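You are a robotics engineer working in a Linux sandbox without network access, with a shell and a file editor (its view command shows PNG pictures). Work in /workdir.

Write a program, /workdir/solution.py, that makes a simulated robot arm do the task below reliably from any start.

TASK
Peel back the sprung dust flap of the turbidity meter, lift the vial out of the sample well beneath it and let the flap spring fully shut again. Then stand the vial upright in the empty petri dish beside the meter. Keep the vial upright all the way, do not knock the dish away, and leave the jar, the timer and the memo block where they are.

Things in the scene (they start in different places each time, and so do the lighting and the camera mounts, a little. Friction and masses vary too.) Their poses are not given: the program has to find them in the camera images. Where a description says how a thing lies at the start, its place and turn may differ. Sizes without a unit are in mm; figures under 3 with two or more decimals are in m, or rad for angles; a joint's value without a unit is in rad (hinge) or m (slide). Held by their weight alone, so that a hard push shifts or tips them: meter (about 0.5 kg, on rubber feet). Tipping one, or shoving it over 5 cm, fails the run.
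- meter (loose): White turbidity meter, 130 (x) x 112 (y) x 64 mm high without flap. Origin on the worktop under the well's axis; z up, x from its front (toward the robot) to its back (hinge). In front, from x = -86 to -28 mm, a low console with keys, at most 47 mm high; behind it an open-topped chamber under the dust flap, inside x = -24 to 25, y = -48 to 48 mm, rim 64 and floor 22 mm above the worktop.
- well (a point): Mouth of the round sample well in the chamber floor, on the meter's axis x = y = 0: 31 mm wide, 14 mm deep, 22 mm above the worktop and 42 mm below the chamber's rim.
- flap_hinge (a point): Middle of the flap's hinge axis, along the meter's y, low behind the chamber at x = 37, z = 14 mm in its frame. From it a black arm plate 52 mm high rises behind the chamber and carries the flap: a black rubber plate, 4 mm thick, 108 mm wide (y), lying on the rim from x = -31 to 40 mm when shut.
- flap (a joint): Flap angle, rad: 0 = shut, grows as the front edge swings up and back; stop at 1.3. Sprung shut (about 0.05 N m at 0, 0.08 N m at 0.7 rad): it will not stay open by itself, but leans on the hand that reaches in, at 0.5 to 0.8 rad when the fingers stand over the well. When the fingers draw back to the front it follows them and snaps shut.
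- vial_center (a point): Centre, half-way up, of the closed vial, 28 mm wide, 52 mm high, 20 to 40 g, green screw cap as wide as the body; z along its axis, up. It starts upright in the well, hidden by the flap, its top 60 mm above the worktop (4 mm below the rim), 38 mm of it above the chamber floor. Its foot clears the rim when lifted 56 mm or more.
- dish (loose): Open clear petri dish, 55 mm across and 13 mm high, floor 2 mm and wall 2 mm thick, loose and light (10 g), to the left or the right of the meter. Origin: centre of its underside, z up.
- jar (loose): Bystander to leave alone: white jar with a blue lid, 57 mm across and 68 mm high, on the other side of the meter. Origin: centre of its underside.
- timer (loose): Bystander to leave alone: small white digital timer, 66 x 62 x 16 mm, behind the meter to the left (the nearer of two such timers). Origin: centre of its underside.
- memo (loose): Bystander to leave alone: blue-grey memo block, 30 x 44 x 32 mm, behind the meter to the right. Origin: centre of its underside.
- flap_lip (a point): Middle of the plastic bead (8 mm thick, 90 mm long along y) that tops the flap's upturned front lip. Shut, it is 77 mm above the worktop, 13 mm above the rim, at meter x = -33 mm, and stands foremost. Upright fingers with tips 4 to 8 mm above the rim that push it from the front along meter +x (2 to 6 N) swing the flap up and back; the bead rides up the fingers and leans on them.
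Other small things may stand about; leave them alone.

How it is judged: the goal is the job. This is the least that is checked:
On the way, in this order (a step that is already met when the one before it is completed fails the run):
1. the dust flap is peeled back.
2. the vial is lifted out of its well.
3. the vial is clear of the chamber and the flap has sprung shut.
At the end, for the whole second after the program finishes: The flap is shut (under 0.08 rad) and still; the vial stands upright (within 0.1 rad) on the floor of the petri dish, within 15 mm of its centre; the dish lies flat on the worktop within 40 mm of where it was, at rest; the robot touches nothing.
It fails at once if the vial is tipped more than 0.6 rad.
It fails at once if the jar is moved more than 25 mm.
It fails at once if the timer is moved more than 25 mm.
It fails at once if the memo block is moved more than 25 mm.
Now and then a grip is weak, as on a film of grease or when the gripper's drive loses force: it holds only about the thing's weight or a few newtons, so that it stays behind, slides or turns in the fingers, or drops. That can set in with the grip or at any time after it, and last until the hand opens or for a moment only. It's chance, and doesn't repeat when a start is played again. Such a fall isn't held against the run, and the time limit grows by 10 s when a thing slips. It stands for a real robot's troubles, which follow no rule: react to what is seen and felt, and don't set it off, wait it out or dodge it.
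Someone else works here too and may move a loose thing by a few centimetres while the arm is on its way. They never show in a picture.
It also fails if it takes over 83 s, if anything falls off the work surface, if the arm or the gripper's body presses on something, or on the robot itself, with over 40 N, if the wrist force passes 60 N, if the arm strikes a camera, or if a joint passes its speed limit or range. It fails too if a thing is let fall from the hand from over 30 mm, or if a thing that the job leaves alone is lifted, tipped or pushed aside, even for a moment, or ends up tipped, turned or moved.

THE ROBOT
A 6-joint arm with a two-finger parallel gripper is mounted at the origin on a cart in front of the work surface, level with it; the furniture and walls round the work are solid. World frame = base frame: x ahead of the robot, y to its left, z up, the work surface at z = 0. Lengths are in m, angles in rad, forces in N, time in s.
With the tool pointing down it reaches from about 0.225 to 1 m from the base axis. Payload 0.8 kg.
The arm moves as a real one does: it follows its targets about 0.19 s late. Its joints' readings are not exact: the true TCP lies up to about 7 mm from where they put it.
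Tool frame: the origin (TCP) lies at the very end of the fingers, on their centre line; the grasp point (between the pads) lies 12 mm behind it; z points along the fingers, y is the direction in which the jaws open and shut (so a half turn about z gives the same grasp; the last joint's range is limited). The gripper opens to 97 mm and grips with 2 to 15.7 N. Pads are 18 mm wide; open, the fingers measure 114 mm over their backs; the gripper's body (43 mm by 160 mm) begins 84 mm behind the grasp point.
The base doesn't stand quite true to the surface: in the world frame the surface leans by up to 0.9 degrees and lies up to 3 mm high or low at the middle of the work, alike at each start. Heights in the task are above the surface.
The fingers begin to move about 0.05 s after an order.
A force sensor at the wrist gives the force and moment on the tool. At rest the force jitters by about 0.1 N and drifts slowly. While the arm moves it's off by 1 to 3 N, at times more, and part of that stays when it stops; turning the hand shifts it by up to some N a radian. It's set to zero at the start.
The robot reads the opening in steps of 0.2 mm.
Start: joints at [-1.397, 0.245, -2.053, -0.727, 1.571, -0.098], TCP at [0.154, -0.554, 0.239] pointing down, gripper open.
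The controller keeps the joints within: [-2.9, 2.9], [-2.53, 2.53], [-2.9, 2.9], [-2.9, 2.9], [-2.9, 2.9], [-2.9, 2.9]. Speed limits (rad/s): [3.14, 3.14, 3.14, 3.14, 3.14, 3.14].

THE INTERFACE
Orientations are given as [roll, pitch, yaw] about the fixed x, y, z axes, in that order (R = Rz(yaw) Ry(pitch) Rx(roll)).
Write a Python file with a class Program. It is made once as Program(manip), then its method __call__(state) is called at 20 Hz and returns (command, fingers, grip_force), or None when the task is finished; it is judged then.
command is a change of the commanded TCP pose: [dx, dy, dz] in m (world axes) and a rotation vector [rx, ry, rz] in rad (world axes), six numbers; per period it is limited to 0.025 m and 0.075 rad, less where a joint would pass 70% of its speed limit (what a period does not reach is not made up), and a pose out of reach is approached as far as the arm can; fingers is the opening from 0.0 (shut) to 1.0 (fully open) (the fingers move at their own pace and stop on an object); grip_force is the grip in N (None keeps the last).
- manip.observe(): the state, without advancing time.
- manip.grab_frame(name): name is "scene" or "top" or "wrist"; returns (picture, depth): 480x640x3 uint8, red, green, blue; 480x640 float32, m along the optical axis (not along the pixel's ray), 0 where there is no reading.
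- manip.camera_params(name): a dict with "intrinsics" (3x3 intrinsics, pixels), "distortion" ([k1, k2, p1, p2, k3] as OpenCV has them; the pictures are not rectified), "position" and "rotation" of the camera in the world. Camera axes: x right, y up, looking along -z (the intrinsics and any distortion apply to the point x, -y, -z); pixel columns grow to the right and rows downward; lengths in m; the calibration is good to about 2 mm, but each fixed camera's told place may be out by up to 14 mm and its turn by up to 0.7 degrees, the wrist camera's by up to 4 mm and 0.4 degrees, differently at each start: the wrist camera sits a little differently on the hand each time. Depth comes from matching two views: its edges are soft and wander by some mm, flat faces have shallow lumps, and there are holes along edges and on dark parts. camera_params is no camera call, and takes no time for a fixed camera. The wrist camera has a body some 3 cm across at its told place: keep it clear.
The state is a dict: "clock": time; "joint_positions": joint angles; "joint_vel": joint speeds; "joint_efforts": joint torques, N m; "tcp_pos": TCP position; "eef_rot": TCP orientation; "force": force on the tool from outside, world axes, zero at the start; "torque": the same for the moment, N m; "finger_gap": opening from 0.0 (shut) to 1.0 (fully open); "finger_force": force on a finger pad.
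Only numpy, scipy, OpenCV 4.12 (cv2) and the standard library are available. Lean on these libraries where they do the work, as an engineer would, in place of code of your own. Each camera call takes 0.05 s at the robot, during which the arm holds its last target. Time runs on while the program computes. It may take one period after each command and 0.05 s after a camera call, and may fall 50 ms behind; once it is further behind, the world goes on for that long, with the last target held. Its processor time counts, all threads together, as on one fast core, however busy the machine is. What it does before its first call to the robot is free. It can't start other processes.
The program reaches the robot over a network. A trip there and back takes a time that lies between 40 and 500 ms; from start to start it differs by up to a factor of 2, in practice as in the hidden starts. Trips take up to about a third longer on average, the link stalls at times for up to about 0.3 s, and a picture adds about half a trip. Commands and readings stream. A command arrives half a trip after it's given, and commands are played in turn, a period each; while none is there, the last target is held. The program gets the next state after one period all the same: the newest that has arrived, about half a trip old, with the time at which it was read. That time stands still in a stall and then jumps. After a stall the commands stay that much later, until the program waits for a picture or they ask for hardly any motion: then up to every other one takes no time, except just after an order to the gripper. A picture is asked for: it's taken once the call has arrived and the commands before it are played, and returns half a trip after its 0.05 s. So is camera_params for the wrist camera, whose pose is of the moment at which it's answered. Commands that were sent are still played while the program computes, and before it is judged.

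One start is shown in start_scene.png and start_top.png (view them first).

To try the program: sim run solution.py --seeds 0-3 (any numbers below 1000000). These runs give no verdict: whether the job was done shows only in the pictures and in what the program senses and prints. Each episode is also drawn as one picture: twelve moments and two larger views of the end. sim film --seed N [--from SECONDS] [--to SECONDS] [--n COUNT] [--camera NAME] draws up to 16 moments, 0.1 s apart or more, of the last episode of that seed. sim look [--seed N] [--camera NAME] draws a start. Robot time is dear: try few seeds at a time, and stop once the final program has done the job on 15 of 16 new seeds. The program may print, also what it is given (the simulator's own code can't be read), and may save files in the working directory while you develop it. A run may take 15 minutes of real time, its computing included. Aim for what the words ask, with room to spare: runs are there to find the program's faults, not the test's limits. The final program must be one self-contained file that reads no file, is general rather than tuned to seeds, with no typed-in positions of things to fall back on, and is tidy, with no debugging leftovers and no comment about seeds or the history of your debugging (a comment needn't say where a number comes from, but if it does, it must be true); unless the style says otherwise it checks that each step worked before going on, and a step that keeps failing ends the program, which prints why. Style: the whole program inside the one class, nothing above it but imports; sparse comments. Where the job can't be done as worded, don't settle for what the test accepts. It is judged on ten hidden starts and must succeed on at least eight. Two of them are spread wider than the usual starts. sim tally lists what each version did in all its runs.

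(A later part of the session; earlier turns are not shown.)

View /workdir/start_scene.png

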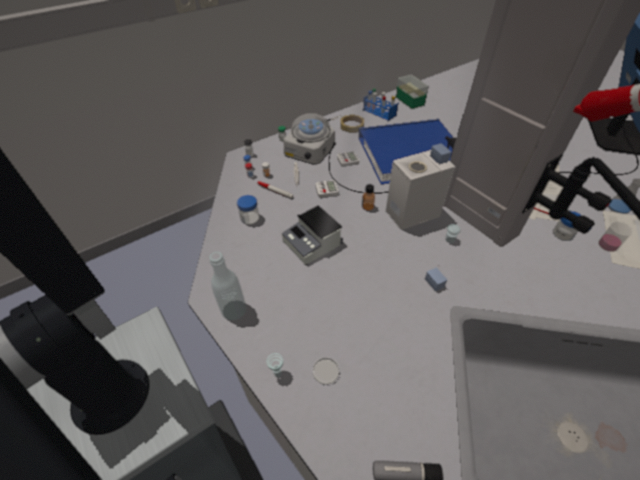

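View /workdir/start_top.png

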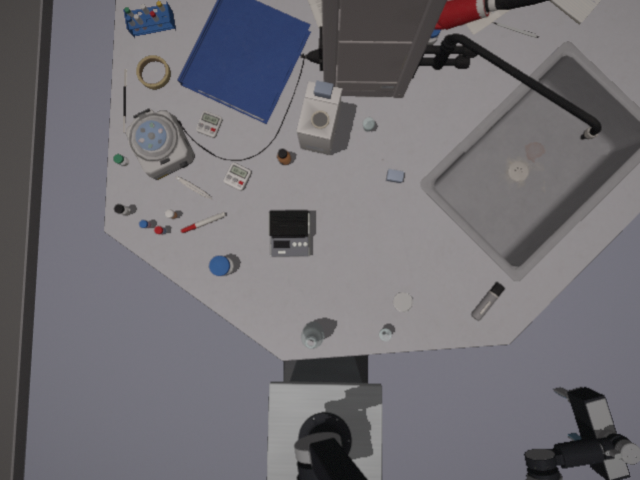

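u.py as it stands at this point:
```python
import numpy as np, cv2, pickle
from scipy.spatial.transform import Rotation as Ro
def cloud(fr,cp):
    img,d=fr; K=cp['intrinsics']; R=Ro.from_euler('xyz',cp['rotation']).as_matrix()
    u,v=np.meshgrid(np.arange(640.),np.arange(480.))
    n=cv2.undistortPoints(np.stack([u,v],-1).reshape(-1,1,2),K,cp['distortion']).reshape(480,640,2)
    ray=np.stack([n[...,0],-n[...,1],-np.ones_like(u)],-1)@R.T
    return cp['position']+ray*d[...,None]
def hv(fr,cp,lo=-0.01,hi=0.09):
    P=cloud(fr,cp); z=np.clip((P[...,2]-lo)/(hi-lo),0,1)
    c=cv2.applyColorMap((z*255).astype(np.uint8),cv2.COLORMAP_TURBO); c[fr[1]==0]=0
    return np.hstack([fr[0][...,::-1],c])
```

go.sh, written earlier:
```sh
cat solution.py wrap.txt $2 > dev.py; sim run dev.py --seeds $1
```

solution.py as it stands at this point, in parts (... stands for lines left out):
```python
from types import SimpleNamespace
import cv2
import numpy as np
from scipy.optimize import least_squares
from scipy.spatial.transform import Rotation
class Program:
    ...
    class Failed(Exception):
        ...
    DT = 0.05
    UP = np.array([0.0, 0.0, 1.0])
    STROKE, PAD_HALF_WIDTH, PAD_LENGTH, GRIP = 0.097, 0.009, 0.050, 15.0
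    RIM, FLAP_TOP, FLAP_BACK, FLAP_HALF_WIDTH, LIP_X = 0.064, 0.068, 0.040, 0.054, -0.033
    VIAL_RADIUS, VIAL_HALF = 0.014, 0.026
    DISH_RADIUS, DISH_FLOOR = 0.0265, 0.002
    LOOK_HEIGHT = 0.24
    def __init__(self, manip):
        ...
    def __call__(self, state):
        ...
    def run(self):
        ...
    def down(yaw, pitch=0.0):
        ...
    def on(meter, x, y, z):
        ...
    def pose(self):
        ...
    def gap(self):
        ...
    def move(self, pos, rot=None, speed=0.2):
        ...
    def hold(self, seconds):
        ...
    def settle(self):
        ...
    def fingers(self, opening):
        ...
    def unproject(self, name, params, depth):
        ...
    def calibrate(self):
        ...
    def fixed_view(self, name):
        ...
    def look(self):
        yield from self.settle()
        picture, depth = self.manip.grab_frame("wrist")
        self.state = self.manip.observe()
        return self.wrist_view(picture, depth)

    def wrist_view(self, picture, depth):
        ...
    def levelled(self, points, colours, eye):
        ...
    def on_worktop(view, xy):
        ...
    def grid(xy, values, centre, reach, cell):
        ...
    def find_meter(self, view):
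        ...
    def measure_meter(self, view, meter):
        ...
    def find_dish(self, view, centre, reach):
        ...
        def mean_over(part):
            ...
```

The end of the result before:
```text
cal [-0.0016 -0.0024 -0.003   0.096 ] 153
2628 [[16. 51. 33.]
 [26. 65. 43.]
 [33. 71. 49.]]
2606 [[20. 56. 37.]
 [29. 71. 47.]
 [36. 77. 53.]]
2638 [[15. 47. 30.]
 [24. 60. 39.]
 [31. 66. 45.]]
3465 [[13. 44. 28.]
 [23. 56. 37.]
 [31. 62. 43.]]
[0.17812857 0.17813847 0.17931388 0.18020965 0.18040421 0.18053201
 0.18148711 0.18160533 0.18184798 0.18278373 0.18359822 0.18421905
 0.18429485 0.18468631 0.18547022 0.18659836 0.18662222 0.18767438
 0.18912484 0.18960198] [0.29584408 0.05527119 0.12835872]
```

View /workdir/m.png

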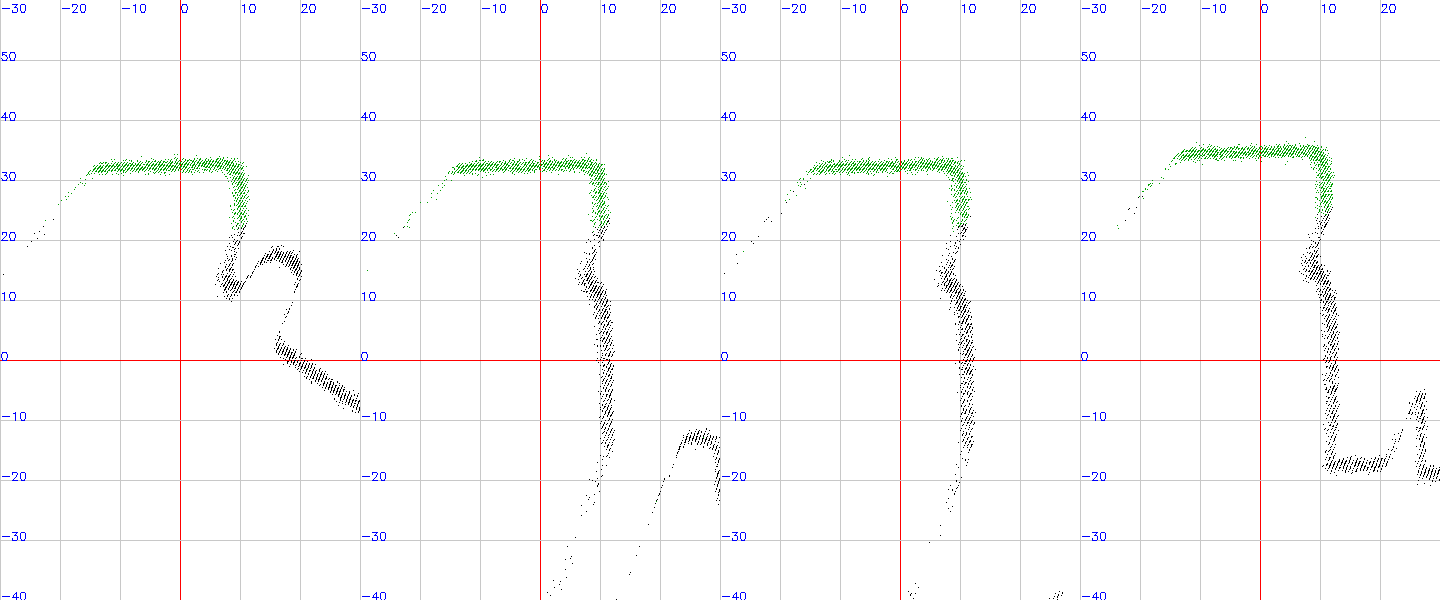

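```bash
cd /workdir; cat > solution.py <<'E'
from types import SimpleNamespace

import cv2
import numpy as np
from scipy.optimize import least_squares
from scipy.spatial.transform import Rotation


class Program:
    """Takes the vial from under the meter's flap and stands it in the petri dish."""

    class Failed(Exception):
        """The job cannot go on."""

    class Setback(Exception):
        """A step went wrong; the vial has to be found and taken again."""

    DT = 0.05
    TRIES = 4
    UP = np.array([0.0, 0.0, 1.0])
    STROKE, PAD_HALF_WIDTH, PAD_LENGTH, GRIP = 0.097, 0.009, 0.050, 15.0
    RIM, FLAP_TOP, FLAP_BACK, FLAP_HALF_WIDTH, LIP_X = 0.064, 0.068, 0.040, 0.054, -0.033
    VIAL_RADIUS, VIAL_HALF, CAP, WELL_FLOOR = 0.014, 0.026, 0.010, 0.008
    DISH_RADIUS, DISH_FLOOR = 0.0265, 0.002
    LOOK_HEIGHT, CARRY_HEIGHT = 0.24, 0.025
    GRASP_X, GRASP_Z = 0.002, 0.027  # fingertips at the vial, in the meter's frame
    MAP_CENTRE, MAP_REACH, MAP_CELL = (0.55, 0.0), 0.7, 0.004

    def __init__(self, manip):
        self.manip = manip
        self.rays = {}
        self.opening = self.STROKE
        self.holding = False
        self.steps = self.run()

    def __call__(self, state):
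        self.state = state
        try:
            step = next(self.steps, None)
        except self.Failed as why:
            print(f"Stopped: {why}")
            return None
        return None if step is None else (step, self.opening / self.STROKE, self.GRIP)

    # The job. Each step is a generator that yields one motion command per period.

    def run(self):
        self.pos, self.rot = self.pose()
        self.calibrate()
        yield from self.survey()
        vial = None
        for _ in range(self.TRIES):
            try:
                grip = yield from (self.pick_up(vial) if vial else self.take_from_meter())
                yield from self.set_in_dish(grip)
                vial = yield from self.check_result()
                if self.stands_in_dish(vial):
                    print("Done: the vial stands in the dish and the flap is shut.")
                    return
                print("Trying again: the vial does not stand in the middle of the dish")
            except self.Setback as why:
                print(f"Trying again: {why}")
                vial = None
            if not vial:
                vial = yield from self.search_vial()
        raise self.Failed(f"the vial is not in the dish after {self.TRIES} tries")

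    def survey(self):
        for _ in range(3):
            self.overview = self.fixed_view("top")
            rough = self.find_meter(self.overview)
            if rough:
                break
        else:
            raise self.Failed("the meter is not in the top camera's picture")
        self.meter = self.dish = None
        for side in (0, -0.2, 0.2):
            yield from self.move(self.on(rough, -0.06, side, self.LOOK_HEIGHT), self.down(rough.yaw), 0.4)
            view = yield from self.look()
            self.meter = self.meter or self.find_meter(view)
            self.dish = self.find_dish(view, rough.pos, 0.45)
            if self.meter and self.dish is not None:
                self.overview.points += self.meter.pos - rough.pos
                return
        raise self.Failed(f"the wrist camera does not find the {'dish' if self.meter else 'meter'}")

    def take_from_meter(self):
        self.opening = 0.052
        yield from self.face_lip()
        yield from self.peel_flap()
        grip = yield from self.lift_from_well()
        return (yield from self.leave_meter(grip))

    def face_lip(self):
        """Brings the fingertips in front of the lip, following the meter if it has been moved."""
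        for _ in range(self.TRIES):
            yield from self.move(self.on(self.meter, -0.058, 0, 0.10), self.down(self.meter.yaw))
            view = yield from self.look()
            rough = self.find_meter(view, self.meter.pos, 0.2)
            meter = self.measure_meter(view, rough) if rough else None
            self.meter = meter or rough or self.meter
            if not meter:
                continue
            yield from self.move(self.on(meter, -0.058, 0, 0.10), self.down(meter.yaw))
            yield from self.move(self.on(meter, -0.058, 0, 0.068), speed=0.08, limit=8)
            again = self.measure_meter((yield from self.look()), meter)
            if again and np.linalg.norm(again.pos - meter.pos) < 0.004:
                self.meter = again
                return
            yield from self.move(self.pos + 0.032 * self.UP)
        raise self.Failed("the shut flap cannot be measured")

    def peel_flap(self):
        # The fingers rise with the bead, so that friction does not add to the push on the meter.
        arc = [self.on(self.meter, x, 0, z) for x, z in ((-0.048, 0.067), (-0.033, 0.080), (-0.02, 0.085), (self.GRASP_X, 0.085))]
        free = yield from self.move(arc, self.down(self.meter.yaw), 0.055, limit=10)
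        view = yield from self.look()
        x, y, _ = self.within(self.meter, view.points).T
        lifted = (abs(x - 0.025) < 0.02) & (abs(y) < 0.05) & (abs(view.height - 0.098) < 0.014)
        if not free or lifted.sum() < 1500:
            raise self.Setback("the flap did not open")

    def lift_from_well(self):
        """Returns the vial's pose in the hand, once it is firmly held above the chamber's rim."""
        well = self.on(self.meter, self.GRASP_X, 0, self.GRASP_Z)
        rise = self.RIM - self.WELL_FLOOR + 0.010
        seated = self.GRASP_Z - self.WELL_FLOOR - self.VIAL_HALF
        speed = 0.07
        for attempt in range(self.TRIES):
            if not (yield from self.move(well, speed=speed, limit=8)):
                raise self.Setback("something is in the fingers' way in the chamber")
            yield from self.settle()
            if (yield from self.close()):
                yield from self.move(well + rise * self.UP, speed=0.07)
                grip = self.held_vial((yield from self.look()))
                slid = grip.centre[2] - seated if grip else 0
                if grip and (attempt > 1 or abs(self.tilt(grip)) > 0.12 or (slid < 0.006 and self.firm())):
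                    self.holding = True
                    return grip
                if grip:
                    yield from self.move(well + slid * self.UP, speed=0.04, limit=8)
                    yield from self.settle()
            print("Gripping again: the vial is not firmly held")
            yield from self.release(0.060)
            speed = 0.012 / (self.trip + 0.2)
        raise self.Failed("the vial cannot be lifted out of its well")

    def leave_meter(self, grip):
        """Draws the vial out to the front, which lets the flap shut, and lowers it beside the meter."""
        meter = self.meter
        side = 0.09 * np.sign(self.within(meter, self.dish)[1])
        over = self.RIM + 0.010
        pos, rot = self.upright(grip, self.on(meter, 0, 0, over), meter.yaw)
        if abs(self.tilt(grip)) > 0.06 or pos[2] > self.pos[2] + 0.003:
            yield from self.move(pos, rot, 0.05)
        beside = self.on(meter, -0.064, side, 0)
        low = self.CARRY_HEIGHT + self.lift_needed(self.obstacles(), self.upright(grip, beside, meter.yaw)[0], rot, 0.012)
        feet = [self.on(meter, -0.064, 0, over), beside + over * self.UP]
        yield from self.move(self.upright(grip, feet[0], meter.yaw)[0], speed=0.09, limit=10)
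        yield from self.move([self.upright(grip, foot, meter.yaw)[0] for foot in (feet[1], beside + low * self.UP)], speed=0.16)
        for _ in range(3):
            view = yield from self.look()
            if self.flap_shut(view):
                return self.held_vial(view) or grip
        raise self.Failed("the flap does not spring shut")

    def set_in_dish(self, grip):
        for _ in range(self.TRIES):
            yield from self.carry(grip)
            view = yield from self.look()
            grip = self.held_vial(view)
            if not grip:
                raise self.Setback("the vial is no longer seen in the hand")
            dish = self.find_dish(view, self.dish, 0.08)
            if dish is None:
                yield from self.move(self.pos + 0.08 * self.UP)
                dish = self.find_dish((yield from self.look()), self.dish, 0.15)
                self.dish = self.dish if dish is None else dish
                continue
            moved, self.dish = np.linalg.norm(dish - self.dish), dish
            if moved < 0.015:
                break
        else:
            raise self.Failed("the dish is not found under the vial")
        floor, rot = self.upright(grip, self.dish + self.DISH_FLOOR * self.UP, self.rot.as_euler("xyz")[2])
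        yield from self.move([floor + 0.018 * self.UP, floor + 0.002 * self.UP], rot, 0.05)
        yield from self.settle()
        if not (yield from self.move(floor - 0.003 * self.UP, speed=0.005, limit=1.5)):
            yield from self.settle()
        yield from self.release(0.046)

    def check_result(self):
        """Backs off, and returns the vial as it is seen to stand."""
        yield from self.move(self.pos + 0.07 * self.UP, speed=0.15)
        yield from self.move(self.dish + 0.13 * self.UP, self.down(self.rot.as_euler("xyz")[2]))
        view = yield from self.look()
        dish = self.find_dish(view, self.dish, 0.06)
        self.dish = self.dish if dish is None else dish
        return self.loose_vial(view, self.dish)

    def stands_in_dish(self, vial):
        if not vial:
            return False
        off = vial.centre - self.VIAL_HALF * vial.axis - self.dish - self.DISH_FLOOR * self.UP
        print("result", np.round(off * 1000, 1), np.round(np.arccos(vial.axis[2]), 3))
        return vial.axis[2] > np.cos(0.1) and np.hypot(*off[:2]) < 0.011 and abs(off[2]) < 0.004

    def search_vial(self):
        """Looks for a dropped vial from above; None if it is nowhere but in the meter."""
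        self.holding = False
        last = self.pos.copy()
        yield from self.move(np.r_[last[:2], max(last[2] + 0.04, 0.13)])
        self.opening = self.STROKE
        for spot in (last, (self.meter.pos + self.dish) / 2 - [0.08, 0, 0]):
            yield from self.move(np.r_[spot[:2] - [0.03, 0], self.LOOK_HEIGHT], self.down(self.meter.yaw), 0.3)
            view = yield from self.look()
            dish = self.find_dish(view, self.dish, 0.06)
            self.dish = self.dish if dish is None else dish
            vial = self.loose_vial(view, last)
            if vial:
                return vial
        return None

    def pick_up(self, vial):
        """Takes up a vial that stands or lies in the open, and returns its pose in the hand."""
        for _ in range(3):
            yield from self.move(vial.centre + [-0.02, 0, 0.12], self.down(self.meter.yaw), 0.3)
            seen, vial = vial, self.loose_vial((yield from self.look()), vial.centre)
            if not vial:
                raise self.Setback("the vial has gone from where it was seen")
            if np.linalg.norm(vial.centre - seen.centre) < 0.005:
                break
        pos, rot = self.plan_grasp(vial)
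        self.opening = 0.046
        yield from self.move(pos + 0.09 * self.UP, rot)
        if not (yield from self.move([pos + 0.03 * self.UP, pos], speed=0.06, limit=8)):
            raise self.Setback("something is in the fingers' way at the vial")
        yield from self.settle()
        if not (yield from self.close()):
            yield from self.release(0.046)
            raise self.Setback("the fingers missed the vial")
        self.holding = True
        yield from self.move(pos + 0.03 * self.UP, speed=0.08)
        grip = self.held_vial((yield from self.look()))
        if not grip:
            yield from self.move(pos, speed=0.04, limit=5)
            yield from self.release(0.046)
            raise self.Setback("the vial is not seen in the hand")
        return grip

    # Planning

    @staticmethod
    def down(yaw, pitch=0.0):
        return Rotation.from_euler("xyz", [np.pi, pitch, yaw])

    @staticmethod
    def on(meter, x, y, z):
        return meter.pos + Rotation.from_euler("z", meter.yaw).apply([x, y, z])

    @staticmethod
    def within(meter, points):
        return Rotation.from_euler("z", -meter.yaw).apply(points - meter.pos)

    @staticmethod
    def tilt(grip):
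        return np.arctan2(-grip.axis[0], -grip.axis[2])

    def upright(self, grip, foot, yaw):
        """The hand's pose that holds the vial upright with its foot at the given place."""
        tilt = self.tilt(grip)
        rot = self.down(yaw, tilt if abs(tilt) > 0.04 else 0.0)
        return foot + self.VIAL_HALF * self.UP - rot.apply(grip.centre), rot

    def obstacles(self, vial=None):
        """Map of the height of what stands on the worktop, a little widened."""
        layers = []
        for view in (self.overview, self.last_view):
            keep = view.height > 0.016
            if vial:
                keep &= self.cylinder_distance(view.points, vial.centre, vial.axis) > 0.008
            layer = self.grid(view.points[keep, :2], view.height[keep], self.MAP_CENTRE, self.MAP_REACH, self.MAP_CELL)[0]
            layers.append(cv2.medianBlur(layer, 3))
        return cv2.dilate(np.maximum(*layers), np.ones((3, 3)))

    def lift_needed(self, obstacles, pos, rot, margin):
        """How much higher the hand, with the camera and a vial, must be to clear the obstacles."""
        boxes = (((0.014, 0.03), -0.08, 0.0), ((0.03, 0.088), -0.13, -0.09), ((0.05, 0.05), -0.26, -0.16))
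        hand = [np.mgrid[-x:x:5j, -y:y:13j, top:end:5j].reshape(3, -1).T for (x, y), top, end in boxes]
        hand.append(self.cam_pos + np.mgrid[-1:2, -1:2, -1:2].reshape(3, -1).T * 0.02)
        points = rot.apply(np.vstack(hand)) + pos
        index = np.rint((points[:, :2] - self.MAP_CENTRE) / self.MAP_CELL).astype(int) + len(obstacles) // 2
        height = obstacles[tuple(np.clip(index, 0, len(obstacles) - 1).T)]
        bottom = points[:, 2] - self.meter.pos[2]
        bottom[:len(hand[0])] -= 0.02 * self.holding
        return np.max(height + margin - bottom, where=height > 0, initial=0.0)

    def plan_grasp(self, vial):
        """Jaws across the vial; one that lies is taken at a slant, so that it can be stood up at the opposite slant."""
        bearing = np.arctan2(vial.centre[1], vial.centre[0])
        if vial.axis[2] > 0.95:
            options = [(bearing + turn, 0.0, 0.007) for turn in (0, 0.4, -0.4, 0.8, -0.8, 1.2, -1.2, 1.57)]
        else:
            heading = np.arctan2(vial.axis[1], vial.axis[0])
            turn = (heading - bearing + np.pi / 2) % np.pi - np.pi / 2
            sign = np.sign(np.cos(bearing + turn - heading))
            rise = np.arcsin(vial.axis[2])
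            options = [(bearing + turn, sign * max(slant - rise, 0), 0.006) for slant in (0.78, 0.62, 0.95)]
        obstacles = self.obstacles(vial)
        for yaw, pitch, beyond in options:
            rot = self.down(yaw, pitch)
            pos = vial.centre + rot.apply([0, 0, beyond])
            if self.lift_needed(obstacles, pos, rot, 0.0) == 0:
                return pos, rot
        raise self.Failed("the dropped vial lies where the hand has no room to take it")

    def carry(self, grip):
        """Carries the vial upright to just above the dish, as low as the things on the way allow."""
        obstacles = self.obstacles()
        yaw = self.rot.as_euler("xyz")[2]
        bearing = np.arctan2(self.dish[1], self.dish[0])
        yaws = [yaw + turn for turn in (0, 0.4, -0.4, 0.8, -0.8, 1.2, -1.2, 1.6, -1.6) if abs(yaw + turn - bearing) < 1.9]
        goal_yaw = min(yaws, key=lambda a: self.lift_needed(obstacles, *self.upright(grip, self.dish, a), 0.005))
        if self.lift_needed(obstacles, *self.upright(grip, self.dish, goal_yaw), 0.0) > 0.01:
            raise self.Failed("the hand has no room over the dish")
        goal, rot = self.upright(grip, self.dish + self.CARRY_HEIGHT * self.UP, goal_yaw)
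        turn = (rot * self.rot.inv()).as_rotvec()
        shares = np.linspace(0, 1, 30)
        path = self.pos + np.outer(shares, goal - self.pos)
        lift = np.array([self.lift_needed(obstacles, pos, Rotation.from_rotvec(share * turn) * self.rot, 0.012)
                         for pos, share in zip(path, shares)])
        apart = abs(shares[:, None] - shares) * np.linalg.norm(goal - self.pos)
        path[:, 2] += np.max(lift - np.maximum(apart - 0.01, 0), axis=1)
        print("carry", np.round([yaw, goal_yaw, lift.max()], 3))
        yield from self.move([*path, goal], rot, 0.16)

    # Motion

    def pose(self):
        return np.array(self.state["tcp_pos"]), Rotation.from_euler("xyz", self.state["eef_rot"])

    def gap(self):
        return self.state["finger_gap"] * self.STROKE

    def firm(self):
        return 0.018 < self.gap() < 0.034 and self.state["finger_force"] > 0.5 * self.GRIP

    def tick(self, step=np.zeros(6)):
        self.pos = self.pos + step[:3]
        self.rot = Rotation.from_rotvec(step[3:]) * self.rot
        yield step
        if self.holding and self.gap() < 0.012:
            raise self.Setback("the vial slipped out of the fingers")

    def move(self, path, rot=None, speed=0.2, limit=None):
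        """Eases through one or more points. If the force changes by limit, returns to where that was felt and gives False."""
        path = np.vstack([self.pos, path])
        along = np.r_[0, np.cumsum(np.linalg.norm(np.diff(path, axis=0), axis=1) + 1e-9)]
        turn = np.zeros(3) if rot is None else (rot * self.rot.inv()).as_rotvec()
        duration = max(1.5 * along[-1] / speed, 1.7 * np.linalg.norm(turn), np.sqrt(6 * along[-1]))
        t = np.linspace(0, 1, int(duration / self.DT) + 2)
        shares = t * t * (3 - 2 * t)
        points = np.column_stack([np.interp(shares * along[-1], along, column) for column in path.T])
        steps = np.c_[np.diff(points, axis=0), np.outer(np.diff(shares), turn)]
        force = np.array(self.state["force"])
        for step in steps:
            yield from self.tick(step)
            if limit and np.linalg.norm(self.state["force"] - force) > limit:
                yield from self.move(self.pose()[0], speed=0.15)
                return False
        return True

    def settle(self):
        """Waits until the readings show that the arm has come to rest where it was sent."""
        earliest = self.state["clock"] + self.trip + 0.1
        while self.state["clock"] < earliest + 1.5:
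            yield from self.tick()
            still = np.abs(self.state["joint_vel"]).max() < 0.01
            if self.state["clock"] > earliest and still and np.linalg.norm(self.pose()[0] - self.pos) < 0.004:
                return

    def close(self):
        self.opening = 0.0
        deadline, held = self.state["clock"] + self.trip + 1.3, 0
        while self.state["clock"] < deadline and held < 3:
            yield from self.tick()
            held = held + 1 if self.firm() else 0
        return self.firm()

    def release(self, opening):
        self.holding, self.opening = False, opening
        deadline = self.state["clock"] + self.trip + 1.5
        while self.state["clock"] < deadline and abs(self.gap() - opening) > 0.003:
            yield from self.tick()

    # Cameras

    def unproject(self, name, params, depth):
        if name not in self.rays:
            pixels = np.dstack(np.meshgrid(np.arange(640.0), np.arange(480.0))).reshape(-1, 1, 2)
            xy = cv2.undistortPoints(pixels, params["intrinsics"], np.asarray(params["distortion"])).reshape(480, 640, 2)
            self.rays[name] = np.dstack([xy[..., 0], -xy[..., 1], -np.ones((480, 640))]).astype(np.float32)
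        return self.rays[name] * depth[..., None]

    def calibrate(self):
        """Times the link, and corrects the wrist camera's place on the hand from where it sees the open pads."""
        self.wrist = self.manip.camera_params("wrist")
        self.cam_rot = self.rot.inv() * Rotation.from_euler("xyz", self.wrist["rotation"])
        self.cam_pos = self.rot.inv().apply(self.wrist["position"] - self.pos)
        asked = self.manip.observe()["clock"]
        depth = self.manip.grab_frame("wrist")[1]
        self.trip = np.clip((self.manip.observe()["clock"] - asked - self.DT) / 1.5, 0.05, 0.6)
        x, y, z = (self.cam_rot.apply(self.unproject("wrist", self.wrist, depth)[depth > 0]) + self.cam_pos).T
        finger = (z > -0.042) & (z < -0.012) & (abs(x) < 0.016) & (abs(y) < 0.065)
        face = finger & (abs(x) < 0.003)
        left, right = np.median(y[face & (y > 0)]), np.median(y[face & (y < 0)])
        dy = (left + right) / 2
        outward = abs(y - dy) - (left - right) / 2
        dx = np.median(x[finger & (outward > 0.002) & (outward < 0.006)]) - self.PAD_HALF_WIDTH
        pad_end = (outward > 0.001) & (outward < 0.002) & (abs(x - dx) < 0.006) & (abs(z + self.PAD_LENGTH) < 0.008)
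        error = np.array([dx, dy, np.median(z[pad_end]) + self.PAD_LENGTH])
        print("cal", np.round(error, 4), pad_end.sum(), "trip", round(self.trip, 2))
        if not np.all(abs(error) < 0.008):
            raise self.Failed("the wrist camera does not see the pads where they should be")
        self.cam_pos -= error

    def fixed_view(self, name):
        params = self.manip.camera_params(name)
        picture, depth = self.manip.grab_frame(name)
        points = self.unproject(name, params, depth)[depth > 0]
        points = Rotation.from_euler("xyz", params["rotation"]).apply(points) + params["position"]
        return self.levelled(points, picture[depth > 0])

    def look(self):
        yield from self.settle()
        picture, depth = self.manip.grab_frame("wrist")
        self.state = self.manip.observe()
        self.last_view = self.wrist_view(picture, depth)
        return self.last_view

    def wrist_view(self, picture, depth):
        """What the wrist camera sees, less the gripper itself."""
        pos, rot = self.pose()
        tool = self.unproject("wrist", self.wrist, depth) @ self.cam_rot.as_matrix().T + self.cam_pos
        x, y, z = np.moveaxis(tool, 2, 0)
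        hand = (abs(x) < 0.03) & (z < -0.07)
        hand |= (abs(x) < 0.012) & (z < 0.002) & (abs(abs(y) - self.gap() / 2 - 0.005) < 0.0075)
        keep = (depth > 0) & (cv2.dilate(hand.astype(np.uint8), np.ones((5, 5))) == 0)
        view = self.levelled(tool[keep] @ rot.as_matrix().T + pos, picture[keep])
        view.tool = tool[keep]
        return view

    def levelled(self, points, colours):
        """A point cloud with each point's height above the worktop fitted in it."""
        sample = points[::23]
        sample = sample[(abs(sample[:, 2]) < 0.035) & (sample[:, 0] > 0.25) & (np.hypot(*sample[:, :2].T) < 0.9)]
        if len(sample) < 200:
            raise self.Failed("the worktop is not in view")
        basis = np.c_[sample[:, :2], np.ones(len(sample))]
        plane = np.array([0, 0, np.median(sample[:, 2])])
        for band in (0.012, 0.006, 0.003, 0.002):
            flat = abs(sample[:, 2] - basis @ plane) < band
            plane = np.linalg.lstsq(basis[flat], sample[flat, 2], rcond=None)[0]
        height = points[:, 2] - points[:, :2] @ plane[:2] - plane[2]
        return SimpleNamespace(points=points, colours=colours, height=height, plane=plane)

    @staticmethod
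    def on_worktop(view, xy):
        return np.array([xy[0], xy[1], view.plane @ [xy[0], xy[1], 1]])

    @staticmethod
    def grid(xy, values, centre, reach, cell):
        """Mean value per cell (row = x, column = y), which cells were seen, and the place of cell (0, 0)."""
        n = 2 * int(reach / cell) + 1
        corner = np.asarray(centre[:2]) - n // 2 * cell
        row, column = np.rint((xy - corner) / cell).astype(int).T
        inside = (row >= 0) & (row < n) & (column >= 0) & (column < n)
        flat = (row * n + column)[inside]
        count = np.bincount(flat, minlength=n * n).reshape(n, n)
        total = np.bincount(flat, values[inside], n * n).reshape(n, n)
        return (total / np.maximum(count, 1)).astype(np.float32), (count > 0).astype(np.float32), corner

    # Finding things

    def find_meter(self, view, centre=MAP_CENTRE, reach=0.5):
        """Rough pose of the meter, by matching flap, console and bare surround to the height map."""
        cell = self.MAP_CELL
        height, seen, corner = self.grid(view.points[:, :2], view.height, centre, reach, cell)
        dark = self.grid(view.points[:, :2], view.colours[:, 1] < 90, centre, reach, cell)[0]
        layers = [seen * (abs(height - level) < band) - 0.5 * seen
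                  for level, band in ((self.FLAP_TOP + 0.002, 0.012), (0.038, 0.014), (0, 0.012))] + [dark - 0.5 * seen]
        u, v = np.mgrid[-30:31, -30:31] * cell
        best = (-1, None, None)
        for yaw in np.arange(-1.2, 1.21, 0.08):
            x, y = u * np.cos(yaw) + v * np.sin(yaw), v * np.cos(yaw) - u * np.sin(yaw)
            flap = (abs(x - 0.003) < 0.035) & (abs(y) < 0.052)
            console = (abs(x + 0.063) < 0.02) & (abs(y) < 0.052)
            around = abs(np.maximum(abs(x + 0.022) - 0.065, abs(y) - 0.056) - 0.013) < 0.007
            score = sum(cv2.filter2D(layer, -1, (part / part.sum()).astype(np.float32), borderType=cv2.BORDER_CONSTANT)
                        for layer, part in zip(layers, (flap, console, around, flap)))
            peak = np.unravel_index(score.argmax(), score.shape)
            best = max(best, (score[peak], yaw, corner + cell * np.array(peak)), key=lambda b: b[0])
        print("meter score", round(best[0], 2), round(best[1], 2), best[2].round(3))
        return SimpleNamespace(pos=self.on_worktop(view, best[2]), yaw=best[1]) if best[0] > 0.9 else None

    def measure_meter(self, view, meter):
        """Exact pose from the shut flap's edges and bead; None if no shut flap lies near the given pose."""
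        near = (abs(view.height - 0.074) < 0.011) & (np.hypot(*(view.points - meter.pos)[:, :2].T) < 0.085)
        points, height = view.points[near], view.height[near]
        plate, bead = abs(height - self.FLAP_TOP) < 0.003, height > 0.078
        rows = np.linspace(-0.032, 0.032, 9)
        for _ in range(3):
            x, y, _ = self.within(meter, points).T
            strips = [abs(y - row) < 0.004 for row in rows]
            strips = {row: s for row, s in zip(rows, strips) if (s & plate).sum() > 30 and (s & bead).sum() > 3}
            middle = plate & (abs(x - 0.008) < 0.02)
            if middle.sum() < 300 or len(strips) < 6:
                return None
            back = np.array([np.percentile(x[s & plate], 99.3) for s in strips.values()]) - self.FLAP_BACK
            lip = np.array([np.median(x[s & bead]) for s in strips.values()]) - self.LIP_X
            right, left = np.percentile(y[middle], [0.5, 99.5])
            slope, dx = np.polyfit(list(strips), (back + lip) / 2, 1)
            xy = self.on(meter, dx, (left + right) / 2, 0)
            meter = SimpleNamespace(pos=self.on_worktop(view, xy), yaw=meter.yaw - np.arctan(slope))
        print("  meter fit", np.round([np.mean(back - lip), left - right, *meter.pos, meter.yaw], 4))
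        fits = abs(np.mean(back - lip)) < 0.005 and abs(left - right - 2 * self.FLAP_HALF_WIDTH) < 0.007
        return meter if fits else None

    def flap_shut(self, view):
        top = view.height[(view.height > 0.06) & (np.hypot(*(view.points - self.meter.pos)[:, :2].T) < 0.075)]
        print("flap", len(top), np.percentile(top, [25, 50, 75]).round(4) if len(top) else None)
        return len(top) > 1000 and abs(np.median(top) - self.FLAP_TOP) < 0.0025

    def find_dish(self, view, centre, reach):
        """Centre of the low ring of the dish's size within reach of centre, or None."""
        cell = 0.002
        keep = np.ones(len(view.height), bool)
        cap = self.green(view) & (np.hypot(*(view.points - centre)[:, :2].T) < 0.04)
        if cap.sum() > 50:
            keep = np.hypot(*(view.points[:, :2] - np.median(view.points[cap, :2], axis=0)).T) > 0.018
            keep &= view.height < 0.02
        xy, height = view.points[keep, :2], view.height[keep]
        raised, seen, corner = self.grid(xy, np.clip(abs(height) / 0.005, 0, 1), centre, reach + 0.04, cell)
        radius = np.hypot(*np.mgrid[-20:21, -20:21]) * cell

        def mean_over(part):
            kernel = (part / part.sum()).astype(np.float32)
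            share = cv2.filter2D(seen, -1, kernel, borderType=cv2.BORDER_CONSTANT)
            return cv2.filter2D(raised, -1, kernel, borderType=cv2.BORDER_CONSTANT) / np.maximum(share, 1e-3), share

        ring, ring_seen = mean_over(abs(radius - self.DISH_RADIUS) < 0.0015)
        inner, inner_seen = mean_over(radius < 0.022)
        outer, _ = mean_over(abs(radius - 0.036) < 0.003)
        score = (ring - np.maximum(inner, outer)) * (ring_seen > 0.4) * (inner_seen > 0.12)
        peak = np.unravel_index(score.argmax(), score.shape)
        guess = corner + cell * np.array(peak)
        wall = xy[(abs(np.hypot(*(xy - guess).T) - self.DISH_RADIUS) < 0.006) & (height > 0.004) & (height < 0.016)]
        print("dish score", np.round([score[peak], ring[peak], inner[peak], outer[peak], ring_seen[peak], inner_seen[peak], *guess], 3), len(wall))
        if score[peak] < 0.25 or len(wall) < 30:
            return None
        fit = least_squares(lambda c: np.hypot(*(wall - c).T) - self.DISH_RADIUS, guess, loss="soft_l1", f_scale=0.001)
        return self.on_worktop(view, fit.x)

    @staticmethod
    def green(view):
        r, g, b = view.colours.T.astype(np.float32)
        return (g > 1.5 * r) & (g > 1.2 * b) & (g > 20)

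    def cylinder_distance(self, points, centre, axis):
        along = (points - centre) @ axis
        side = np.linalg.norm(points - centre - np.outer(along, axis), axis=1) - self.VIAL_RADIUS
        end = abs(along) - self.VIAL_HALF
        return np.minimum(np.maximum(side, end), 0) + np.hypot(np.maximum(side, 0), np.maximum(end, 0))

    def fit_vial(self, cap, body, axes, free=(1, 1, 1)):
        """Fits the vial to its green and its other points, from each of some guesses at its axis."""
        cap, body = cap[::len(cap) // 150 + 1], body[::len(body) // 200 + 1]

        def unpack(p):
            return p[:3] * free, p[3:] * free / np.linalg.norm(p[3:] * free)

        def residuals(p):
            centre, axis = unpack(p)
            below_cap = self.VIAL_HALF - self.CAP - (cap - centre) @ axis
            in_cap = (body - centre) @ axis - self.VIAL_HALF + self.CAP
            misplaced = np.maximum(np.r_[below_cap, in_cap] - 0.001, 0)
            return np.r_[self.cylinder_distance(np.vstack([cap, body]), centre, axis), misplaced, 0.01 * (p[3:] @ p[3:] - 1)]

        starts = [np.r_[np.median(cap, axis=0) - 0.022 * axis - 0.004 * axes[0], axis] for axis in axes]
        fits = [least_squares(residuals, start, loss="cauchy", f_scale=0.0015, x_scale=[0.03] * 3 + [1] * 3, max_nfev=25)
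                for start in starts]
        centre, axis = unpack(min(fits, key=lambda fit: fit.cost).x)
        share = np.mean(abs(self.cylinder_distance(cap, centre, axis)) < 0.002)
        print("  vial", centre.round(4), axis.round(3), round(share, 2), len(cap), len(body))
        return SimpleNamespace(centre=centre, axis=axis) if share > 0.6 else None

    def held_vial(self, view):
        """The vial's centre and axis in the tool frame; None if it is not between the pads."""
        x, y, z = view.tool.T
        between = (abs(y) < 0.008) & (np.hypot(x, z) < 0.06) & (view.height > 0.015)
        green = self.green(view)
        cap = view.tool[between & green]
        if self.gap() < 0.018 or len(cap) < 60:
            return None
        body = between & ~green & (view.colours[:, 1] > 0.8 * np.median(cap_brightness := view.colours[between & green, 1]))
        body &= np.linalg.norm(view.tool - np.median(cap, axis=0), axis=1) < 0.05
        axes = [np.array([np.sin(a), 0, -np.cos(a)]) for a in (0, 0.8, -0.8)]
        return self.fit_vial(cap, view.tool[body], axes, free=(1, 0, 1))

    def loose_vial(self, view, near):
        """The centre and axis of the green-capped vial closest to a place, or None."""
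        green = self.green(view)
        distance = np.hypot(*(view.points - near)[:, :2].T)
        candidates = np.flatnonzero(green & (distance < 0.3) & (view.height > 0.003) & (view.height < 0.11))
        while len(candidates) > 40:
            seed = view.points[candidates[distance[candidates].argmin()]]
            together = np.linalg.norm(view.points[candidates] - seed, axis=1) < 0.035
            cap, candidates = view.points[candidates[together]], candidates[~together]
            if len(cap) < 40:
                continue
            middle = np.median(cap, axis=0)
            body = view.points[~green & (view.height > 0.015) & (np.linalg.norm(view.points - middle, axis=1) < 0.05)]
            axes = [self.UP] + [np.array([np.cos(a), np.sin(a), 0]) for a in np.arange(6) * np.pi / 3]
            vial = self.fit_vial(cap, body, axes)
            if vial:
                return vial
        return None
E
cat > off.py <<'E'
from u import *
from solution import Program
import time
def load(n):
    rec,log=pickle.load(open('d/r%03d.pkl'%n,'rb'))
    class M:
        def observe(s): return log[0][0]
        def camera_params(s,n): return [r[2] for r in rec if r[0]=='cp' and r[1]==n][0]
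        def grab_frame(s,n): return [r[2] for r in rec if r[0]=='fr' and r[1]==n][0]
    P=Program(M()); P.state=log[0][0]; P.pos,P.rot=P.pose(); P.calibrate()
    W=[r for r in rec if r[0]=='fr' and r[1]=='wrist']
    def V(i):
        P.state=W[i][3]; P.last_view=P.wrist_view(*W[i][2]); return P.last_view
    return P,V,W
E
cat > a3.py <<'E'
from off import *
P,V,W=load(0)
P.overview=P.fixed_view('top')
P.meter=P.measure_meter(V(3),P.find_meter(V(3),(.6,.12),.2))
for i in (6,7,8):
    t=time.time(); v=V(i); t1=time.time(); P.held_vial(v); print(t1-t,time.time()-t1); P.flap_shut(v)
    x,y,_=P.within(P.meter,v.points).T; print(((abs(x - 0.025) < 0.02) & (abs(y) < 0.05) & (abs(v.height - 0.098) < 0.014)).sum())
d=np.array([.5728,.251,-.004])
for i in (8,9,10): print(P.find_dish(V(i),d,.08))
t=time.time();P.loose_vial(V(10),d);print(time.time()-t)
for i in (7,8):
    V(i); o=P.obstacles(); cv2.imwrite('m%d.png'%i,cv2.resize(cv2.applyColorMap(np.clip(o*1500,0,255).astype(np.uint8),cv2.COLORMAP_TURBO)[::-1,::-1],None,fx=2.5,fy=2.5,interpolation=0))
E
python3 a3.py
```

View /workdir/m8.png

```text
cal [-0.0015 -0.0024 -0.003 ] 152 trip 0.05
meter score 1.55 0.24 [0.596 0.12 ]
  meter fit [-6.000e-04  1.060e-01  6.014e-01  1.246e-01 -3.500e-03  2.559e-01]
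  vial [-0.0045 -0.     -0.0064] [ 0.023 -0.    -1.   ] 0.99 147 161
0.03607678413391113 0.042276620864868164
flap 26889 [0.0727 0.0847 0.0953]
10678
  vial [-0.003   0.     -0.0062] [-0.048 -0.    -0.999] 0.99 146 172
0.03176712989807129 0.04793715476989746
flap 33207 [0.068  0.0686 0.0698]
0
  vial [-0.0029  0.     -0.0062] [-0.04  -0.    -0.999] 1.0 146 176
0.02270960807800293 0.04567551612854004
flap 26885 [0.0679 0.0684 0.0692]
0
dish score [0.508 0.786 0.278 0.101 0.642 0.217 0.571 0.251] 756
[ 0.57282824  0.25104718 -0.0041555 ]
dish score [0.443 0.786 0.343 0.151 0.75  0.201 0.571 0.251] 1290
[ 0.57302114  0.25106169 -0.00413957]
dish score [0.55  0.849 0.299 0.173 0.8   0.217 0.571 0.251] 688
[ 0.57259613  0.25107663 -0.00349581]
  vial [0.5708 0.2502 0.0241] [-0.038  0.008  0.999] 0.99 145 167
0.12302422523498535
```

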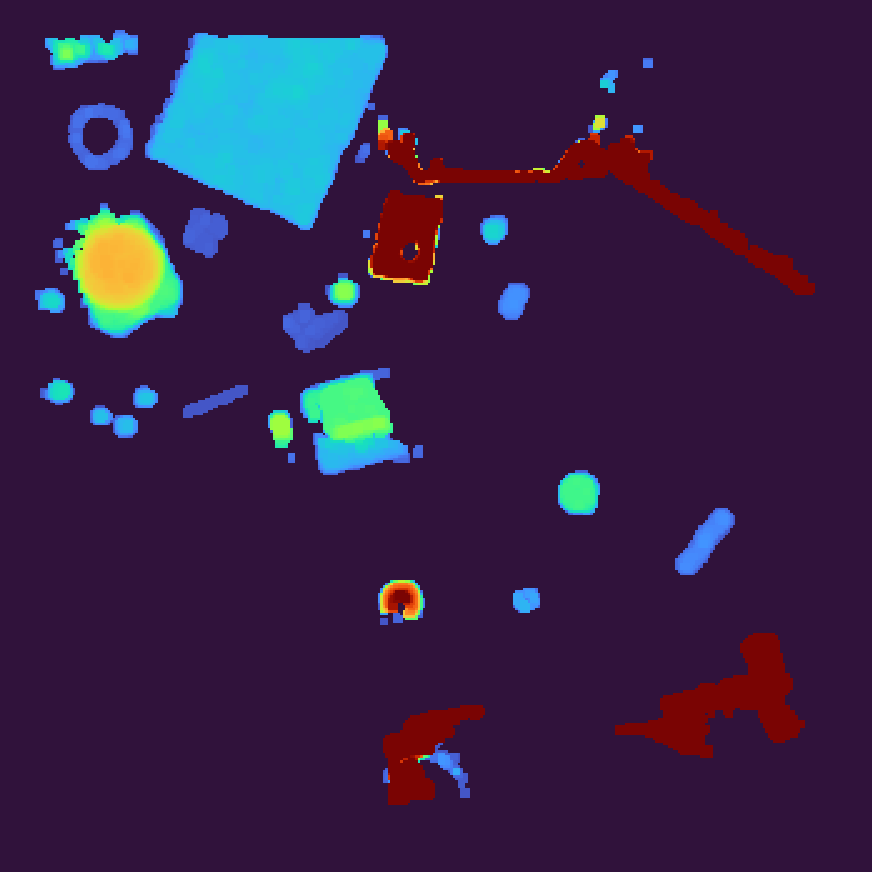

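```bash
cd /workdir; cat > ed.py <<'E'
s=open('solution.py').read()
def rep(a,b):
    global s
    assert s.count(a)==1,(s.count(a),a); s=s.replace(a,b)
def between(a,b,new):
    global s
    i=s.index(a); j=s.index(b,i); s=s[:i]+new+s[j:]
def save(): open('solution.py','w').write(s)
E
cat > e1.py <<'E'
from ed import *
import ed
between('    def obstacles(self','    def lift_needed','''    def map_clutter(self, view, meter):
        """Keeps the top camera's heights of all but the meter, shifted to agree with the wrist camera."""
        x, y, _ = self.within(meter, view.points).T
        keep = (view.height > 0.016) & ((abs(x + 0.021) > 0.08) | (abs(y) > 0.07))
        xy = view.points[keep, :2] + np.clip(self.meter.pos - meter.pos, -0.025, 0.025)[:2]
        heights, _, corner = self.grid(xy, view.height[keep], self.MAP_CENTRE, self.MAP_REACH, self.MAP_CELL)
        self.clutter, self.map_corner = cv2.dilate(cv2.medianBlur(heights, 3), np.ones((5, 5))), corner

''')
between('    def lift_needed','    def plan_grasp','''    def lift_needed(self, pos, rot, margin):
        """How much higher the hand, with the camera and the vial, must be to clear the meter and the clutter."""
        boxes = ((0.014, 0.031, -0.08, 0.02 * self.holding), (0.03, 0.088, -0.13, -0.09), (0.05, 0.05, -0.26, -0.16))
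        hand = [np.mgrid[-x:x:5j, -y:y:13j, top:end:5j].reshape(3, -1).T for x, y, top, end in boxes]
        hand.append(self.cam_pos + np.mgrid[-1:2, -1:2, -1:2].reshape(3, -1).T * 0.02)
        points = rot.apply(np.vstack(hand)) + pos
        index = np.rint((points[:, :2] - self.map_corner) / self.MAP_CELL).astype(int)
        x, y, z = self.within(self.meter, points).T
        meter = np.where(x > -0.04, 0.081, 0.047) * (abs(x + 0.021) < 0.067) * (abs(y) < 0.058)
        height = np.maximum(meter, self.clutter[tuple(np.clip(index, 0, len(self.clutter) - 1).T)])
        return np.max(height + margin - z, where=height > 0, initial=0.0)

''')
rep('''            self.overview = self.fixed_view("top")
            rough = self.find_meter(self.overview)''','''            overview = self.top_view()
            rough = self.find_meter(overview)''')
rep("self.overview.points += self.meter.pos - rough.pos","self.map_clutter(overview, rough)")
between('    def fixed_view','        points = Rotation','''    def top_view(self):
        params = self.manip.camera_params("top")
        picture, depth = self.manip.grab_frame("top")
        points = self.unproject("top", params, depth)[depth > 0]
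''')
rep('''        self.last_view = self.wrist_view(picture, depth)
        return self.last_view
''','''        return self.wrist_view(picture, depth)
''')
rep("        obstacles = self.obstacles(vial)\n","")
rep("        obstacles = self.obstacles()\n","")
ed.s=ed.s.replace("lift_needed(obstacles, ","lift_needed(")
rep("low = self.CARRY_HEIGHT + self.lift_needed(self.obstacles(), self.upright(grip, beside, meter.yaw)[0], rot, 0.012)","low = max(self.CARRY_HEIGHT, self.lift_needed(*self.upright(grip, beside, meter.yaw), 0.012))")
rep("side = 0.09 *","side = 0.095 *")
rep('''            below_cap = self.VIAL_HALF - self.CAP - (cap - centre) @ axis
            in_cap = (body - centre) @ axis - self.VIAL_HALF + self.CAP
            misplaced = np.maximum(np.r_[below_cap, in_cap] - 0.001, 0)
            return np.r_[self.cylinder_distance(np.vstack([cap, body]), centre, axis), misplaced, 0.01 * (p[3:] @ p[3:] - 1)]
''','''            under_cap = self.VIAL_HALF - self.CAP - (points - centre) @ axis
            misplaced = np.maximum(np.where(is_cap, under_cap, -under_cap) - 0.001, 0)
            neck = np.interp(under_cap, [0, 0.002, 0.008, 0.013], [0, 0.002, 0.003, 0])
            return np.r_[self.cylinder_distance(points, centre, axis) + neck, misplaced, 0.01 * (p[3:] @ p[3:] - 1)]
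''')
rep('''body[::len(body) // 200 + 1]
''','''body[::len(body) // 200 + 1]
        points = np.vstack([cap, body])
        is_cap = np.arange(len(points)) < len(cap)
''')
rep("np.median(cap_brightness := view.colours[between & green, 1])","np.median(view.colours[between & green, 1])")
rep("tilt if abs(tilt) > 0.04","tilt if abs(tilt) > 0.07")
rep("abs(self.tilt(grip)) > 0.06 or","abs(self.tilt(grip)) > 0.07 or")
save()
E
python3 e1.py; sed -i '/fixed_view/d; /^for i in (7,8):/,$d' a3.py; python3 a3.py | grep vial; sh go.sh 1-4
```

```text
  vial [-0.0024 -0.     -0.0062] [-0.027 -0.    -1.   ] 0.99 147 161
  vial [-0.0026 -0.     -0.0061] [-0.024  0.    -1.   ] 0.99 146 172
  vial [-0.0025  0.     -0.0061] [-0.024 -0.    -1.   ] 1.0 146 176
  vial [0.5712 0.2504 0.024 ] [-0.028  0.015  0.999] 0.99 145 167
seed 1: ran (29.02 s, 1.46 s of it while the program computed)
  peaks (forces smoothed over 0.04 s; joint_speed as a share of its limit): {'wrist_N': 6.79, 'joint_speed': 0.31}
  printed:
    d/r003.pkl
    cal [-0.0015 -0.0024 -0.003 ] 152 trip 0.21
    meter score 1.77 0.24 [0.59  0.148]
    meter score 1.95 0.24 [0.598 0.124]
    dish score [0.604 0.899 0.295 0.13  1.    1.    0.572 0.252] 504
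    meter score 1.75 0.24 [0.598 0.124]
      meter fit [-0.0008  0.1066  0.6012  0.1245 -0.0036  0.2494]
      meter fit [-0.0009  0.106   0.6006  0.1246 -0.0042  0.254 ]
      vial [-0.0019 -0.     -0.0067] [-0.007  0.    -1.   ] 0.98 148 163
    flap 47451 [0.0679 0.0684 0.0691]
      vial [-0.0019  0.     -0.0068] [-0.021 -0.    -1.   ] 1.0 148 177
    carry [0.254 0.254 0.   ]
      vial [-0.0019  0.     -0.0067] [-0.03 -0.   -1.  ] 0.99 147 179
    dish score [0.517 0.791 0.273 0.099 0.617 0.182 0.572 0.251] 755
    dish score [0.491 0.844 0.352 0.11  0.875 0.177 0.571 0.251] 546
      vial [0.5736 0.2511 0.0239] [-0.042 -0.002  0.999] 1.0 140 178
    result [ 2.3 -0.  -0.5] 0.042
    Done: the vial stands in the dish and the flap is shut.
seed 2: ran (31.99 s, 1.42 s of it while the program computed)
  peaks (forces smoothed over 0.04 s; joint_speed as a share of its limit): {'wrist_N': 12.73, 'joint_speed': 0.28}
  printed:
    d/r001.pkl
    cal [-0.003   0.0008 -0.0019] 175 trip 0.27
    meter score 1.86 -0.24 [ 0.47  -0.096]
    meter score 1.93 -0.24 [ 0.454 -0.104]
    dish score [ 0.543  0.854  0.311  0.135  0.933  1.     0.42  -0.26 ] 535
    meter score 1.76 -0.24 [ 0.454 -0.104]
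      meter fit [-0.001   0.1068  0.4582 -0.1052 -0.004  -0.2684]
      meter fit [-0.0007  0.1062  0.4583 -0.105  -0.0043 -0.265 ]
      vial [-0.0017 -0.     -0.006 ] [ 0.018  0.    -1.   ] 0.99 146 197
    flap 38146 [0.0679 0.0685 0.0692]
      vial [-0.002  0.    -0.006] [ 0.005 -0.    -1.   ] 0.99 147 181
    carry [-0.265 -0.265  0.   ]
      vial [-0.002  -0.     -0.0061] [ 0.015 -0.    -1.   ] 0.99 145 181
    dish score [ 0.506  0.777  0.27   0.098  0.6    0.188  0.421 -0.257] 775
    dish score [ 0.447  0.846  0.399  0.109  0.858  0.169  0.422 -0.258] 561
      vial [ 0.4246 -0.2602  0.0243] [-0.004  0.05   0.999] 0.99 145 153
    result [ 1.1 -2.7 -0.4] 0.05
    Done: the vial stands in the dish and the flap is shut.
seed 3: ran (29.6 s, 1.39 s of it while the program computed)
  peaks (forces smoothed over 0.04 s; joint_speed as a share of its limit): {'wrist_N': 7.02, 'joint_speed': 0.26}
  printed:
    d/r004.pkl
    cal [ 0.0001  0.0003 -0.0038] 164 trip 0.23
    meter score 1.93 0.08 [ 0.59  -0.076]
    meter score 1.94 0.08 [ 0.59  -0.072]
    dish score [ 0.66   0.914  0.254  0.132  0.742  0.984  0.474 -0.318] 556
    meter score 1.71 0.0 [ 0.586 -0.076]
      meter fit [-0.0007  0.1066  0.5921 -0.0727 -0.0037  0.0435]
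      meter fit [-0.0007  0.1062  0.5922 -0.0727 -0.0037  0.0299]
      vial [-0.0022 -0.     -0.0067] [-0.002  0.    -1.   ] 0.99 145 146
    flap 39715 [0.0681 0.0687 0.0694]
      vial [-0.0024 -0.     -0.0067] [-0.015  0.    -1.   ] 0.99 142 174
    carry [0.03 0.03 0.  ]
      vial [-0.0024  0.     -0.0068] [-0.014 -0.    -1.   ] 1.0 150 175
    dish score [ 0.497  0.777  0.28   0.098  0.558  0.169  0.475 -0.317] 782
    dish score [ 0.441  0.825  0.383  0.115  0.883  0.161  0.476 -0.317] 587
      vial [ 0.4784 -0.3176  0.0243] [-0.015  0.026  1.   ] 1.0 146 174
    result [ 2.  -1.7 -0.4] 0.03
    Done: the vial stands in the dish and the flap is shut.
seed 4: ran (31.24 s, 1.41 s of it while the program computed)
  peaks (forces smoothed over 0.04 s; joint_speed as a share of its limit): {'wrist_N': 11.69, 'joint_speed': 0.3}
  printed:
    d/r002.pkl
    cal [0.0005 0.0004 0.0008] 158 trip 0.27
    meter score 1.9 -0.24 [0.522 0.012]
    meter score 1.93 -0.24 [0.53  0.004]
    dish score [0.672 0.941 0.269 0.123 0.842 0.995 0.508 0.206] 592
    meter score 1.77 -0.24 [0.53  0.004]
      meter fit [-4.000e-04  1.065e-01  5.324e-01  2.400e-03 -3.900e-03 -2.637e-01]
      meter fit [-0.0006  0.106   0.5324  0.0023 -0.0042 -0.2651]
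      vial [-0.0009  0.     -0.0041] [-0.027 -0.    -1.   ] 0.99 147 181
    flap 43548 [0.068  0.0685 0.0693]
      vial [-0.0012 -0.     -0.0041] [-0.037 -0.    -0.999] 1.0 144 185
    carry [-0.265 -0.265  0.   ]
      vial [-0.0012 -0.     -0.0041] [-0.035 -0.    -0.999] 1.0 147 190
    dish score [0.48  0.78  0.3   0.099 0.608 0.161 0.507 0.202] 705
    dish score [0.44  0.8   0.359 0.118 0.9   0.206 0.509 0.203] 580
      vial [0.5105 0.2025 0.0236] [-0.024  0.027  0.999] 1.0 137 176
    result [ 2.7 -1.1 -0.3] 0.036
    Done: the vial stands in the dish and the flap is shut.
seed 1 drawn, picture: /workdir/pics/film_7_1.png
seed 2 drawn, picture: /workdir/pics/film_7_2.png
seed 3 drawn, picture: /workdir/pics/film_7_3.png
seed 4 drawn, picture: /workdir/pics/film_7_4.png
4 run
```

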